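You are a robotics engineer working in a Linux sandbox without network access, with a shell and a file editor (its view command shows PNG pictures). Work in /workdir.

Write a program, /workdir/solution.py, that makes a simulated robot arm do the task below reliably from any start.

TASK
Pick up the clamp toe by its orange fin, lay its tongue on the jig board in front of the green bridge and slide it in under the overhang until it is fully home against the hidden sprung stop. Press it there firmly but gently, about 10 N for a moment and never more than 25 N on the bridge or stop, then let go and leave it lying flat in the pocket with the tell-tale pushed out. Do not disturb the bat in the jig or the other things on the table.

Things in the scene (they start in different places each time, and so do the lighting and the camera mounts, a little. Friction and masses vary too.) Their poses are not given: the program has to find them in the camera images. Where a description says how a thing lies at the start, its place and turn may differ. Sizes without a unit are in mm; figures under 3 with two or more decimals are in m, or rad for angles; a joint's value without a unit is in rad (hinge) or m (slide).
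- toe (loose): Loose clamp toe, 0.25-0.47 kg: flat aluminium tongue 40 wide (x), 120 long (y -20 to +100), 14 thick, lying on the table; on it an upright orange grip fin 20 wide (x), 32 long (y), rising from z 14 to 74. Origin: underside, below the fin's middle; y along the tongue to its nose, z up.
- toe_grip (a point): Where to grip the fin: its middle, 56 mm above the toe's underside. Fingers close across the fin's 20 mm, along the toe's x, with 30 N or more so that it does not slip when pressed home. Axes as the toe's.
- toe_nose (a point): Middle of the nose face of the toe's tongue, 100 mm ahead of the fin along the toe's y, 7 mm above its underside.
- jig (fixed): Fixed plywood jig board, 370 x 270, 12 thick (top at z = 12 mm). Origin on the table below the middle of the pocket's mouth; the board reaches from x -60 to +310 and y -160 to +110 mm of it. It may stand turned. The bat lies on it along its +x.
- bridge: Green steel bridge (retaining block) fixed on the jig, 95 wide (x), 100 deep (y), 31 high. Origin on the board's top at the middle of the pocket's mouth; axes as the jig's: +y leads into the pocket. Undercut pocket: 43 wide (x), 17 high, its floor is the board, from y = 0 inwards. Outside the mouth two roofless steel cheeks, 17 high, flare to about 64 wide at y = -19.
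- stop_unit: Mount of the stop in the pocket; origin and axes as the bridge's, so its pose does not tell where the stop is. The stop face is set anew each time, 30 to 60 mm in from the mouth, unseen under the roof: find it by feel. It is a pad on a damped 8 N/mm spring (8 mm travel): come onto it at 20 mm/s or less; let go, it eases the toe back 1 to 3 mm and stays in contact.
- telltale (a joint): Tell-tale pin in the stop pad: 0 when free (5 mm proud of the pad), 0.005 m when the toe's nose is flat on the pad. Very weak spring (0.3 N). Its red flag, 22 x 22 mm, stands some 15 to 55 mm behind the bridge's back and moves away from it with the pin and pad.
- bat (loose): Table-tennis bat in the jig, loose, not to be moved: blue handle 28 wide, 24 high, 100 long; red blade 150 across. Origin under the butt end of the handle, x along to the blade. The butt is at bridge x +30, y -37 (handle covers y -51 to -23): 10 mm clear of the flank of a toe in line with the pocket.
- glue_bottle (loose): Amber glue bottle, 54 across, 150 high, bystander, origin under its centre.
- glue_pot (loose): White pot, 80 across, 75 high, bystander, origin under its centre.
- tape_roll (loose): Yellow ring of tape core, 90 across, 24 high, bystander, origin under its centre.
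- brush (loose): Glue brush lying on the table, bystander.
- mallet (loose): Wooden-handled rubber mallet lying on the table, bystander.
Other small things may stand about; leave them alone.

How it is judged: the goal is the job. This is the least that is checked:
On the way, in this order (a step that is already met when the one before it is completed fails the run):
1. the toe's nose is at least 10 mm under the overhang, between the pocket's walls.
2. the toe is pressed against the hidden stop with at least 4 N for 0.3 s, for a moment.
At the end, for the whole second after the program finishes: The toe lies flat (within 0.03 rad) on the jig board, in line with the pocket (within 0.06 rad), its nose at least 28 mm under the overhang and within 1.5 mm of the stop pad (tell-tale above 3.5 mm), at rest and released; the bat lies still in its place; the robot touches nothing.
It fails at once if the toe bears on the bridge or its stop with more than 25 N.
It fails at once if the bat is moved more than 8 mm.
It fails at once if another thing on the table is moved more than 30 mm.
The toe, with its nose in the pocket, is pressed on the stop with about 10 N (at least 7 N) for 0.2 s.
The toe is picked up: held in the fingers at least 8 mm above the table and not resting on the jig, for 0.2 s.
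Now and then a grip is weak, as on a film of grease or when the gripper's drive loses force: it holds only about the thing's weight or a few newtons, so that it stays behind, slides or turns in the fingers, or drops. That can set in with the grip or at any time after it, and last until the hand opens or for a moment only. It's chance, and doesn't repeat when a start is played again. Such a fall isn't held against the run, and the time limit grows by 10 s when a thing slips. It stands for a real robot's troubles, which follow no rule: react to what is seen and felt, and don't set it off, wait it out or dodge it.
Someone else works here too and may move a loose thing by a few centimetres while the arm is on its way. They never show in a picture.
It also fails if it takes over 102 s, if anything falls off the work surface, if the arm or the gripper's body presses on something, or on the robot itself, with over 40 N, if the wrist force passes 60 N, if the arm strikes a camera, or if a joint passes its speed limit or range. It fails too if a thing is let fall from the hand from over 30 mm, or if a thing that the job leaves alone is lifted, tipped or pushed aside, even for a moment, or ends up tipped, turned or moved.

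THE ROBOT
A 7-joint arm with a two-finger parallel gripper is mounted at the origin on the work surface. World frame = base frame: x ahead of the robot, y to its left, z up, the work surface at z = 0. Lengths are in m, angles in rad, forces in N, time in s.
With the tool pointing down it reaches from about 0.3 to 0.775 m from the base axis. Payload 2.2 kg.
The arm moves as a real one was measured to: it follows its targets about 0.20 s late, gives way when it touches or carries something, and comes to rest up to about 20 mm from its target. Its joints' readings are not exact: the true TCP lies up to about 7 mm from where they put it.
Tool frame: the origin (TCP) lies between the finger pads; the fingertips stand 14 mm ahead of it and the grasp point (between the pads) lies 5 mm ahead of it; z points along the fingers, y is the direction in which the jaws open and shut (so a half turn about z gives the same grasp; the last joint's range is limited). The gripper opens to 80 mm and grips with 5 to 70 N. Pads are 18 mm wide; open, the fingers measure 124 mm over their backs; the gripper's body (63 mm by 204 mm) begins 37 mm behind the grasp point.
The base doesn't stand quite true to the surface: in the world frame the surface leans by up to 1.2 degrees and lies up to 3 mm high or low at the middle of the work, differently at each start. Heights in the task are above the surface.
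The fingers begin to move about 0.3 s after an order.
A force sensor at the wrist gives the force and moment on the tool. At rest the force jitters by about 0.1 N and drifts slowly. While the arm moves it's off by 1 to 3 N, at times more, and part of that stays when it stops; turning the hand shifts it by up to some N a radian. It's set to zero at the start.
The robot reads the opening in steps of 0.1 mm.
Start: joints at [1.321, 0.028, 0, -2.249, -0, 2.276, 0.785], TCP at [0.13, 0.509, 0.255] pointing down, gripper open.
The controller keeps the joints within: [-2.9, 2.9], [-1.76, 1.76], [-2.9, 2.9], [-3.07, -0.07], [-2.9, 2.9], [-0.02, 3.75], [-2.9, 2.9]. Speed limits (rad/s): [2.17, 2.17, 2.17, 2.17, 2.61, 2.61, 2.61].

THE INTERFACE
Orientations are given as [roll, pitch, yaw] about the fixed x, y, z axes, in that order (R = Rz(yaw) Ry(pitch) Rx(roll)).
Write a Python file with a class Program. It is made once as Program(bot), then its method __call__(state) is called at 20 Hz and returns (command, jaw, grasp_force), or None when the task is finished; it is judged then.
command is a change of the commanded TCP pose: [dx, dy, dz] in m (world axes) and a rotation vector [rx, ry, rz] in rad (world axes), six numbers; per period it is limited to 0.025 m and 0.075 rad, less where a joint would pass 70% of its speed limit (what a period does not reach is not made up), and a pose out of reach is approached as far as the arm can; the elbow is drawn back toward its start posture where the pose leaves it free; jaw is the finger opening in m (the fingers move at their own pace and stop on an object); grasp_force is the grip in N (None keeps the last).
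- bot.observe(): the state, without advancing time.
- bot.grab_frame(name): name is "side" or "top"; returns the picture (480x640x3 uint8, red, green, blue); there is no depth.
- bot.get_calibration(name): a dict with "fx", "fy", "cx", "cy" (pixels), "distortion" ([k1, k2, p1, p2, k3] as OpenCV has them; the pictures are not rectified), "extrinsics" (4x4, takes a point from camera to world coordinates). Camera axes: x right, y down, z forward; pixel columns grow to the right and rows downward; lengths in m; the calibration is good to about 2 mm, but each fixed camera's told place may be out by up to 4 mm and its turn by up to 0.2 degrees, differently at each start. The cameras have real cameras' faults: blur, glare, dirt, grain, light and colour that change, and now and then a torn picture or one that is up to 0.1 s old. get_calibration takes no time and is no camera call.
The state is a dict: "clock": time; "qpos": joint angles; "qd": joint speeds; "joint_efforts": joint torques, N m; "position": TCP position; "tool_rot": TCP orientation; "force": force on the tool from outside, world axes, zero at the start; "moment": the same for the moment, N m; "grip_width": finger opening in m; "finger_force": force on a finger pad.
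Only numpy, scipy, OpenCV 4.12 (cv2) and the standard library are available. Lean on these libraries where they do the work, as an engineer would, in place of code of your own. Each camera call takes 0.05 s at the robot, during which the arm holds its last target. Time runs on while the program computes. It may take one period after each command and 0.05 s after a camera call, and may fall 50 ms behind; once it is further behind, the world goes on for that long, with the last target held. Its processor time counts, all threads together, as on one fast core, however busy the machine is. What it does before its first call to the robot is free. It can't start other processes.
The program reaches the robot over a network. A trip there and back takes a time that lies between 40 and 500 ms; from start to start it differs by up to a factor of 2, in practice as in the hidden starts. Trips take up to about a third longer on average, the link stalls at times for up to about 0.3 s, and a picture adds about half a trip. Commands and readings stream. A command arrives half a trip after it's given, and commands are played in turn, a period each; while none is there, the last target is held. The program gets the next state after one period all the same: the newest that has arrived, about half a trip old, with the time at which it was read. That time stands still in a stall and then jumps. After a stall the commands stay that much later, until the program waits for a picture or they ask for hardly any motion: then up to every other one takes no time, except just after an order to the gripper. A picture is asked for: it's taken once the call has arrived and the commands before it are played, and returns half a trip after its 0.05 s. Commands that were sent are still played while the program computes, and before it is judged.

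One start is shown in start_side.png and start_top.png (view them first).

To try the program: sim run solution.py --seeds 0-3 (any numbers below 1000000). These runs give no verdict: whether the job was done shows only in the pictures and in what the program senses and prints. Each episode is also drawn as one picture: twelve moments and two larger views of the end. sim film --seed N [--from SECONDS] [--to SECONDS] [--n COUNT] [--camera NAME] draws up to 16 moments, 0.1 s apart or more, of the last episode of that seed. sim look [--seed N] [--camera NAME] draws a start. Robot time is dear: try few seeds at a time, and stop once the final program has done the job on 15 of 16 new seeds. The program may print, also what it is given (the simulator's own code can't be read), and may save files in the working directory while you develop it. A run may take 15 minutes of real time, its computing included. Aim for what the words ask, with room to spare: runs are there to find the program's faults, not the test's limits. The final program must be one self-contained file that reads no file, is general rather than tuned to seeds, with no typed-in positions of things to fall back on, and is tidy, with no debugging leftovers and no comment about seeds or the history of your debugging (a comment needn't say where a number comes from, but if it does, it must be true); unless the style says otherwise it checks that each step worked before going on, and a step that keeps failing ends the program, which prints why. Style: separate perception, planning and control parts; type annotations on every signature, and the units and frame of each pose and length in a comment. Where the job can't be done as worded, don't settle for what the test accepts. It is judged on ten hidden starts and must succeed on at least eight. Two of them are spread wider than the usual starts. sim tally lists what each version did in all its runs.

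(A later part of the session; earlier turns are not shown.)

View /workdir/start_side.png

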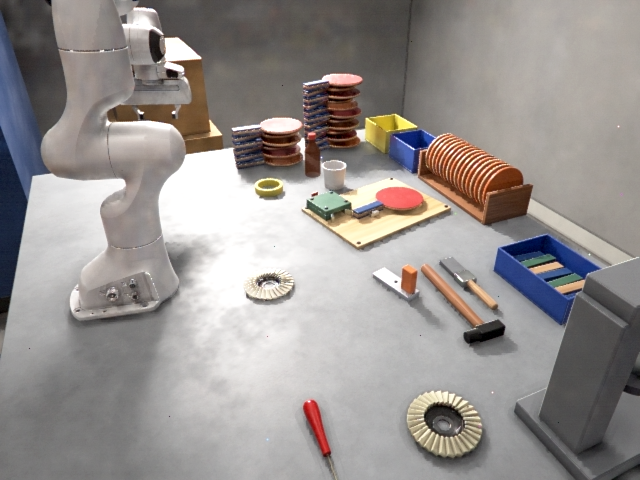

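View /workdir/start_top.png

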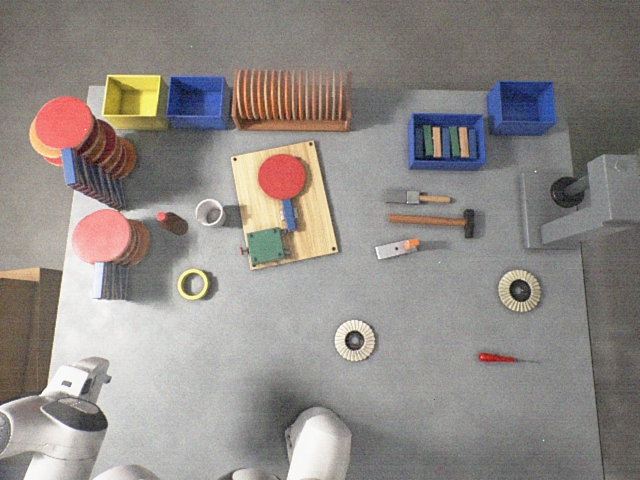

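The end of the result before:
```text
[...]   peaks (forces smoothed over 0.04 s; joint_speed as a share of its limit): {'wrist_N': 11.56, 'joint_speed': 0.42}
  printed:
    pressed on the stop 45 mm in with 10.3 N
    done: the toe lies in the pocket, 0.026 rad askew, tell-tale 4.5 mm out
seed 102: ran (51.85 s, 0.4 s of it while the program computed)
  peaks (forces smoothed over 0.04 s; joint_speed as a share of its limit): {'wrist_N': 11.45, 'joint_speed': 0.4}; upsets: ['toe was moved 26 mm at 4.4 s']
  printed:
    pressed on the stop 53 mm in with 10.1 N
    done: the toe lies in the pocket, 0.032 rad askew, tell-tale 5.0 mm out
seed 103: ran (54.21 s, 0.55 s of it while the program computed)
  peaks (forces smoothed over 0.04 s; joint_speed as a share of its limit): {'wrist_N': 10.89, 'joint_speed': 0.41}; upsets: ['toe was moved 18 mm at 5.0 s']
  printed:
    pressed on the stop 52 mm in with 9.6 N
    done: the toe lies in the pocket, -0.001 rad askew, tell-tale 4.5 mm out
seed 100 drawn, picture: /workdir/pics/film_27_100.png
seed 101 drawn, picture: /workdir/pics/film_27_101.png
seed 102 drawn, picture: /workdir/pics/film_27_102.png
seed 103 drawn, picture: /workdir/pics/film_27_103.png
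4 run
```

```bash
cd /workdir; grep -n "^def \|^class \|^    def " solution.py | awk '{print $2,$3}' | cut -d'(' -f1 | sort | uniq -d; sed -n '/^def find_jig/,/^# Planning/p' solution.py
```

```bash
cd /workdir; sim run solution.py --seeds 104-109 | grep -v drawn
```

```text
def __init__
def layout
def match
def find_jig(top: View, side: View) -> Match:
    """The bridge's world pose. Also corrects both views' camera poses so that they agree."""
    def match(point: Array) -> Match:
        mouth = make_pose([0.0, -BRIDGE[1, 1] / 2, -BRIDGE[1, 2]])  # from the middle of the roof
        poses = [make_pose(point, yaw * Z) @ mouth for yaw in np.radians(np.arange(-180, 180, 2))]
        return search(edge_score([top], JIG_SHAPE), poses, flat_shifts(np.eye(4), 0.012, 0.003))

    roofs = plan_points(np.eye(4), BRIDGE[1, 2] - BOARD[0, 2])
    greenness = cv2.blur(sample(top.green, top.project(roofs)), (23, 23))
    rough = best_match(peaks(greenness, roofs, 6), match, JIG_CLEAR)
    rough = fit_pose([top], JIG_SHAPE, rough, (0.01, 0.01, 0.004, 0.01, 0.01, 0.05))
    # The cameras disagree by some pixels: the joint fit starts with that taken out.
    from_side = search(edge_score([side], JIG_SHAPE), [rough], flat_shifts(side.pose, 0.018, 0.0015))[1]
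    guess = [rough, top.pose, make_pose(rough[:3, 3] - from_side[:3, 3]) @ side.pose]
    nominal = [make_pose([*rough[:2, 3], -BOARD[0, 2]], yaw_of(rough) * Z), top.pose, side.pose]
    spread = np.array([0.05, 0.05, 0.003, 0.012, 0.012, 0.2] + 2 * ([0.0025] * 3 + [0.002] * 3))
    start = np.concatenate([np.r_[step[:3, 3], rotvec_of(step)] for step in map(relative, nominal, guess)])

    def layout(params: Array) -> list[Array]:
        return [pose @ make_pose(part[:3], part[3:]) for pose, part in zip(nominal, params.reshape(3, 6))]

    bridge, top.pose, side.pose = fit_edges([top, side], JIG_SHAPE, layout, spread, start)
    return search(edge_score([top, side], JIG_SHAPE), [bridge])


SOLE = grid(np.linspace(*TONGUE[:, 0], 5), np.linspace(*TONGUE[:, 1], 25), [0.0])  # m, toe frame
SLOPES = grid(np.linspace(-0.42, 0.42, 13), np.linspace(-0.3, 0.3, 31))  # rise along the toe's x, y


def resting_pose(bridge: Array, toe: Array) -> Array:
    """World pose in which a toe rests on the table, the board or its rim, straight above or below
    the world pose `toe`: the slope that brings its centre of mass lowest."""
    local = relative(bridge, toe)
    flat = make_pose([*local[:2, 3], 0.0], yaw_of(local) * Z)
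    sole = transform(flat, SOLE)[:, :2]
    ground = np.where(((sole > BOARD[0, :2]) & (sole < BOARD[1, :2])).all(axis=1), 0.0, BOARD[0, 2])
    if np.ptp(ground) == 0:
        return bridge @ flat @ make_pose(ground[0] * Z)
    heights = (ground - SLOPES @ SOLE[:, :2].T).max(axis=1)
    best = (heights + SLOPES[:, 1] * TOE_CENTRE_Y).argmin()
    return bridge @ flat @ make_pose(heights[best] * Z, [SLOPES[best, 1], -SLOPES[best, 0], 0.0])


def fit_resting_toe(views: Sequence[View], bridge: Array, rough: Array, others: Sequence[Solid]) -> Match:
    """Refine the rough world pose of a toe that rests on the table or the jig."""
    start = resting_pose(bridge, rough)
    lean = 0.05 if tilt_of(relative(bridge, start)) > 0.01 else 0.005  # rad
    height = 0.003 if len(views) > 1 else 0.0005  # m; one view cannot tell height from distance
    toe = fit_pose(views, TOE_SHAPE, start, (0.01, 0.01, height, lean, lean, 0.1), others)
    return search(toe_score(views, others), [toe])


def fin_plan(top: View, side: View, feet: Array) -> Array:
    """How much it looks as if a fin stood at each of the world points `feet` (rows, columns, 3; m)."""
    def narrow_orange(view: View, heights: Sequence[float]) -> Array:
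        narrow = cv2.morphologyEx(view.orange, cv2.MORPH_TOPHAT, np.ones((1, 25), np.uint8))
        return np.mean([np.sqrt(sample(narrow, view.project(feet + height * Z))) for height in heights], axis=0)

    on_fin, above_fin = (0.03, 0.045, 0.06, 0.07), (0.12,)  # m
    seen = [narrow_orange(top, on_fin), narrow_orange(side, on_fin) - 0.7 * narrow_orange(side, above_fin)]
    return cv2.blur((np.min(seen, axis=0) + 0.5 * np.mean(seen, axis=0)).astype(np.float32), (3, 3))


def find_toe(top: View, side: View, bridge: Array, left_at: Sequence[Array] = ()) -> Match:
    """The world pose of the toe, standing anywhere within reach, but most likely at one of the
    world points (m) `left_at`."""
    views, others = [top, side], [(bridge, BRIDGE)]

    def favoured(match: Match) -> Match:
        near = any(np.linalg.norm(match[1][:2, 3] - point[:2]) < 0.025 for point in left_at)
        return match[0] + EXPECTED_BONUS * near, match[1]

    def match(foot: Array) -> Match:
        poses = [resting_pose(bridge, make_pose(foot, yaw * Z)) for yaw in np.radians(np.arange(-180, 180, 5))]
        shifts = flat_shifts(bridge, 0.012, 0.003)
        pose = search(edge_score(views, TOE_SHAPE, others), poses, shifts)[1]
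        return favoured(search(toe_score(views, others), [pose], shifts / 2))

    feet = plan_points(bridge @ TABLE, 0.0)
    rough = best_match([*left_at, *peaks(fin_plan(top, side, feet), feet, 14)], match, TOE_CLEAR)
    return favoured(fit_resting_toe(views, bridge, rough, others))


def find_toe_near(side: View, bridge: Array, toe: Array, tool: Array) -> Match:
    """The world pose of a toe that rests within some centimetres of the world pose `toe`, from the
    side alone, with the open hand at the world pose `tool`."""
    others = [(bridge, BRIDGE), (tool, HAND)]
    for turns, reach in (((-15, 0, 15), 0.066), (range(-28, 29, 4), 0.009)):  # degrees, m
        poses = [toe @ make_pose([0, 0, 0], yaw * Z) for yaw in np.radians(turns)]
        toe = search(toe_score([side], others), poses, flat_shifts(bridge, reach, 0.003))[1]
    return fit_resting_toe([side], bridge, toe, others)


def refind_toe(side: View, bridge: Array, toe: Array, tool: Array) -> Match:
    """As find_toe_near, but a toe that has not moved keeps the pose it had."""
    score = toe_score([side], [(bridge, BRIDGE), (tool, HAND)])
    unmoved = search(score, [toe], flat_shifts(bridge, 0.004, 0.001))[0] + EXPECTED_BONUS / 2, toe
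    if unmoved[0] > TOE_CLEAR + EXPECTED_BONUS:
        return unmoved
    return max(unmoved, find_toe_near(side, bridge, toe, tool), key=lambda match: match[0])


def find_held_toe(side: View, bridge: Array, expected: Array, tool: Array, doubt: Array) -> Match:
    """The world pose of the toe in the hand, whose world pose is `tool`; `doubt` (m, toe axes) is
    how far from the world pose `expected` it may be."""
    others = [(bridge, BRIDGE), (tool, HAND), *((tool, finger) for finger in SHUT_FINGERS)]
    score = toe_score([side], others)
    shifts = grid(np.linspace(-doubt[0], doubt[0], 17), np.linspace(-doubt[1], doubt[1], 9), [0.0])
    offset = relative(expected, search(score, [expected], shifts @ expected[:3, :3].T)[1])[:3, 3]
    toe = fit_pose([side], TOE_SHAPE, expected, (*(doubt / 2), 0.01, 0.01, 0.015), others, offset)
    return search(score, [toe])


def flag_travel(before: View, after: View, bridge: Array) -> Optional[float]:
    """How far (m) the tell-tale's red flag has moved away from the bridge between two top views,
    or None if it cannot be made out."""
    step, half = 0.00025, 32  # m between samples, and samples to each side of the flag
    ys = BRIDGE[1, 1] + np.arange(0.0, 0.09, step)
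    strip = transform(bridge, grid(np.linspace(-0.008, 0.008, 7), ys, [BRIDGE[1, 2]]).reshape(7, -1, 3))
    first, second = (sample(view.red, view.project(strip)).mean(axis=0, keepdims=True)
                     for view in (before, after))
    ridge = cv2.morphologyEx(first, cv2.MORPH_TOPHAT, np.ones((1, 2 * half), np.uint8))[0]
    at = int((ridge * ((ys > BRIDGE[1, 1] + 0.011) & (ys < BRIDGE[1, 1] + 0.064))).argmax())
    if ridge[at] < 0.02:
        return None
    fit = cv2.matchTemplate(second[:, at - half - 12:at + half + 48], first[:, at - half:at + half],
                            cv2.TM_CCOEFF_NORMED)[0]
    return (int(fit.argmax()) - 12) * step if fit.max() > 0.8 else None


class Eyes:
    """Takes the pictures, and takes them again when one cannot be made sense of."""

    def __init__(self, bot: Any) -> None:
        self.bot = bot
        self.calibration = {name: bot.get_calibration(name) for name in ("top", "side")}
        self.cameras = {name: np.array(told["extrinsics"]) for name, told in self.calibration.items()}
        self.latest: dict[str, View] = {}

    def view(self, name: str) -> View:
        """A fresh view from the named camera."""
        self.latest[name] = View(self.bot.grab_frame(name), self.calibration[name], self.cameras[name])
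        return self.latest[name]

    def look(self, names: Sequence[str], find: Callable[..., Match], fair: float, what: str) -> Array:
        """World pose that `find` gets, with a score above `fair`, out of fresh views from the cameras."""
        for _ in range(3):
            score, pose = find(*map(self.view, names))
            if score > fair:
                return pose
        raise StepFailed(f"cannot see {what}")

    def survey(self) -> tuple[Array, Array]:
        """World poses of the bridge and the toe. Later views use the camera poses corrected here."""
        bridge = self.look(("top", "side"), find_jig, JIG_FAIR, "the jig")
        self.cameras = {name: view.pose for name, view in self.latest.items()}
        score, toe = find_toe(self.latest["top"], self.latest["side"], bridge)
        return bridge, toe if score > TOE_FAIR else self.locate_toe(bridge, [])

    def locate_toe(self, bridge: Array, left_at: Sequence[Array]) -> Array:
        """World pose of the toe at rest, with the arm out of the way."""
        return self.look(("top", "side"), lambda top, side: find_toe(top, side, bridge, left_at),
                         TOE_FAIR, "the toe standing upright")

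    def glance(self, bridge: Array, left: Array, tool: Array) -> Optional[Array]:
        """World pose of a toe just left near the world pose `left`, if one look from the side shows
        it clearly, lying flat and clear of the cheeks."""
        score, toe = find_toe_near(self.view("side"), bridge, left, tool)
        local = relative(bridge, toe)
        plain = tilt_of(local) < 0.01 and transform(local, NOSE)[1] < CHEEKS_Y - 0.01
        return toe if score > TOE_CLEAR and plain else None

    def check_toe(self, bridge: Array, toe: Array, tool: Array) -> Array:
        """World pose of the toe under the open hand."""
        return self.look(("side",), lambda side: refind_toe(side, bridge, toe, tool),
                         TOE_FAIR, "the toe under the hand")

    def locate_held_toe(self, bridge: Array, expected: Array, tool: Array, doubt: Array) -> Array:
        """World pose of the toe in the hand."""
        return self.look(("side",), lambda side: find_held_toe(side, bridge, expected, tool, doubt),
                         TOE_FAIR - EXPECTED_BONUS / 2, "the toe where the hand should hold it")


# ======================================================================================
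# Planning
```

```text
seed 104: ran (51.33 s, 1.48 s of it while the program computed)
  peaks (forces smoothed over 0.04 s; joint_speed as a share of its limit): {'wrist_N': 12.78, 'joint_speed': 0.41}
  printed:
    pressed on the stop 50 mm in with 11.1 N
    done: the toe lies in the pocket, -0.006 rad askew, tell-tale 4.2 mm out
seed 105: ran (94.31 s, 1.63 s of it while the program computed)
  peaks (forces smoothed over 0.04 s; joint_speed as a share of its limit): {'wrist_N': 12.31, 'joint_speed': 0.37}; upsets: ['toe was moved 29 mm at 6.1 s']
  printed:
    attempt 1 failed at 31.1 s: the toe touched -5 mm off the board's height: it has slipped
    pressed on the stop 49 mm in with 9.9 N
    attempt 2 failed at 69.7 s: the toe lies -0.07 rad askew
    pressed on the stop 49 mm in with 9.9 N
    done: the toe lies in the pocket, 0.003 rad askew, tell-tale 4.5 mm out
seed 106: ran (53.58 s, 1.07 s of it while the program computed)
  peaks (forces smoothed over 0.04 s; joint_speed as a share of its limit): {'wrist_N': 12.47, 'joint_speed': 0.36}
  printed:
    pressed on the stop 41 mm in with 10.2 N
    done: the toe lies in the pocket, -0.026 rad askew, tell-tale 4.8 mm out
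seed 107: ran (51.87 s, 1.5 s of it while the program computed)
  peaks (forces smoothed over 0.04 s; joint_speed as a share of its limit): {'wrist_N': 11.89, 'joint_speed': 0.41}
  printed:
    pressed on the stop 63 mm in with 9.7 N
    done: the toe lies in the pocket, -0.018 rad askew, tell-tale 5.0 mm out
seed 108: ran (63.13 s, 0.47 s of it while the program computed)
  peaks (forces smoothed over 0.04 s; joint_speed as a share of its limit): {'wrist_N': 12.5, 'joint_speed': 0.36}; upsets: ['toe was moved 27 mm at 4.3 s']
  printed:
    attempt 1 failed at 15.1 s: the grip has lost its force
    pressed on the stop 62 mm in with 10.6 N
    done: the toe lies in the pocket, 0.021 rad askew, tell-tale 5.0 mm out
seed 109: ran (76.56 s, 0.36 s of it while the program computed)
  peaks (forces smoothed over 0.04 s; joint_speed as a share of its limit): {'wrist_N': 13.33, 'joint_speed': 0.39}
  printed:
    pressed on the stop 51 mm in with 11.2 N
    attempt 1 failed at 49.5 s: the toe lies -0.10 rad askew
    pressed on the stop 45 mm in with 11.1 N
    done: the toe lies in the pocket, 0.054 rad askew, tell-tale 3.8 mm out
6 run
```

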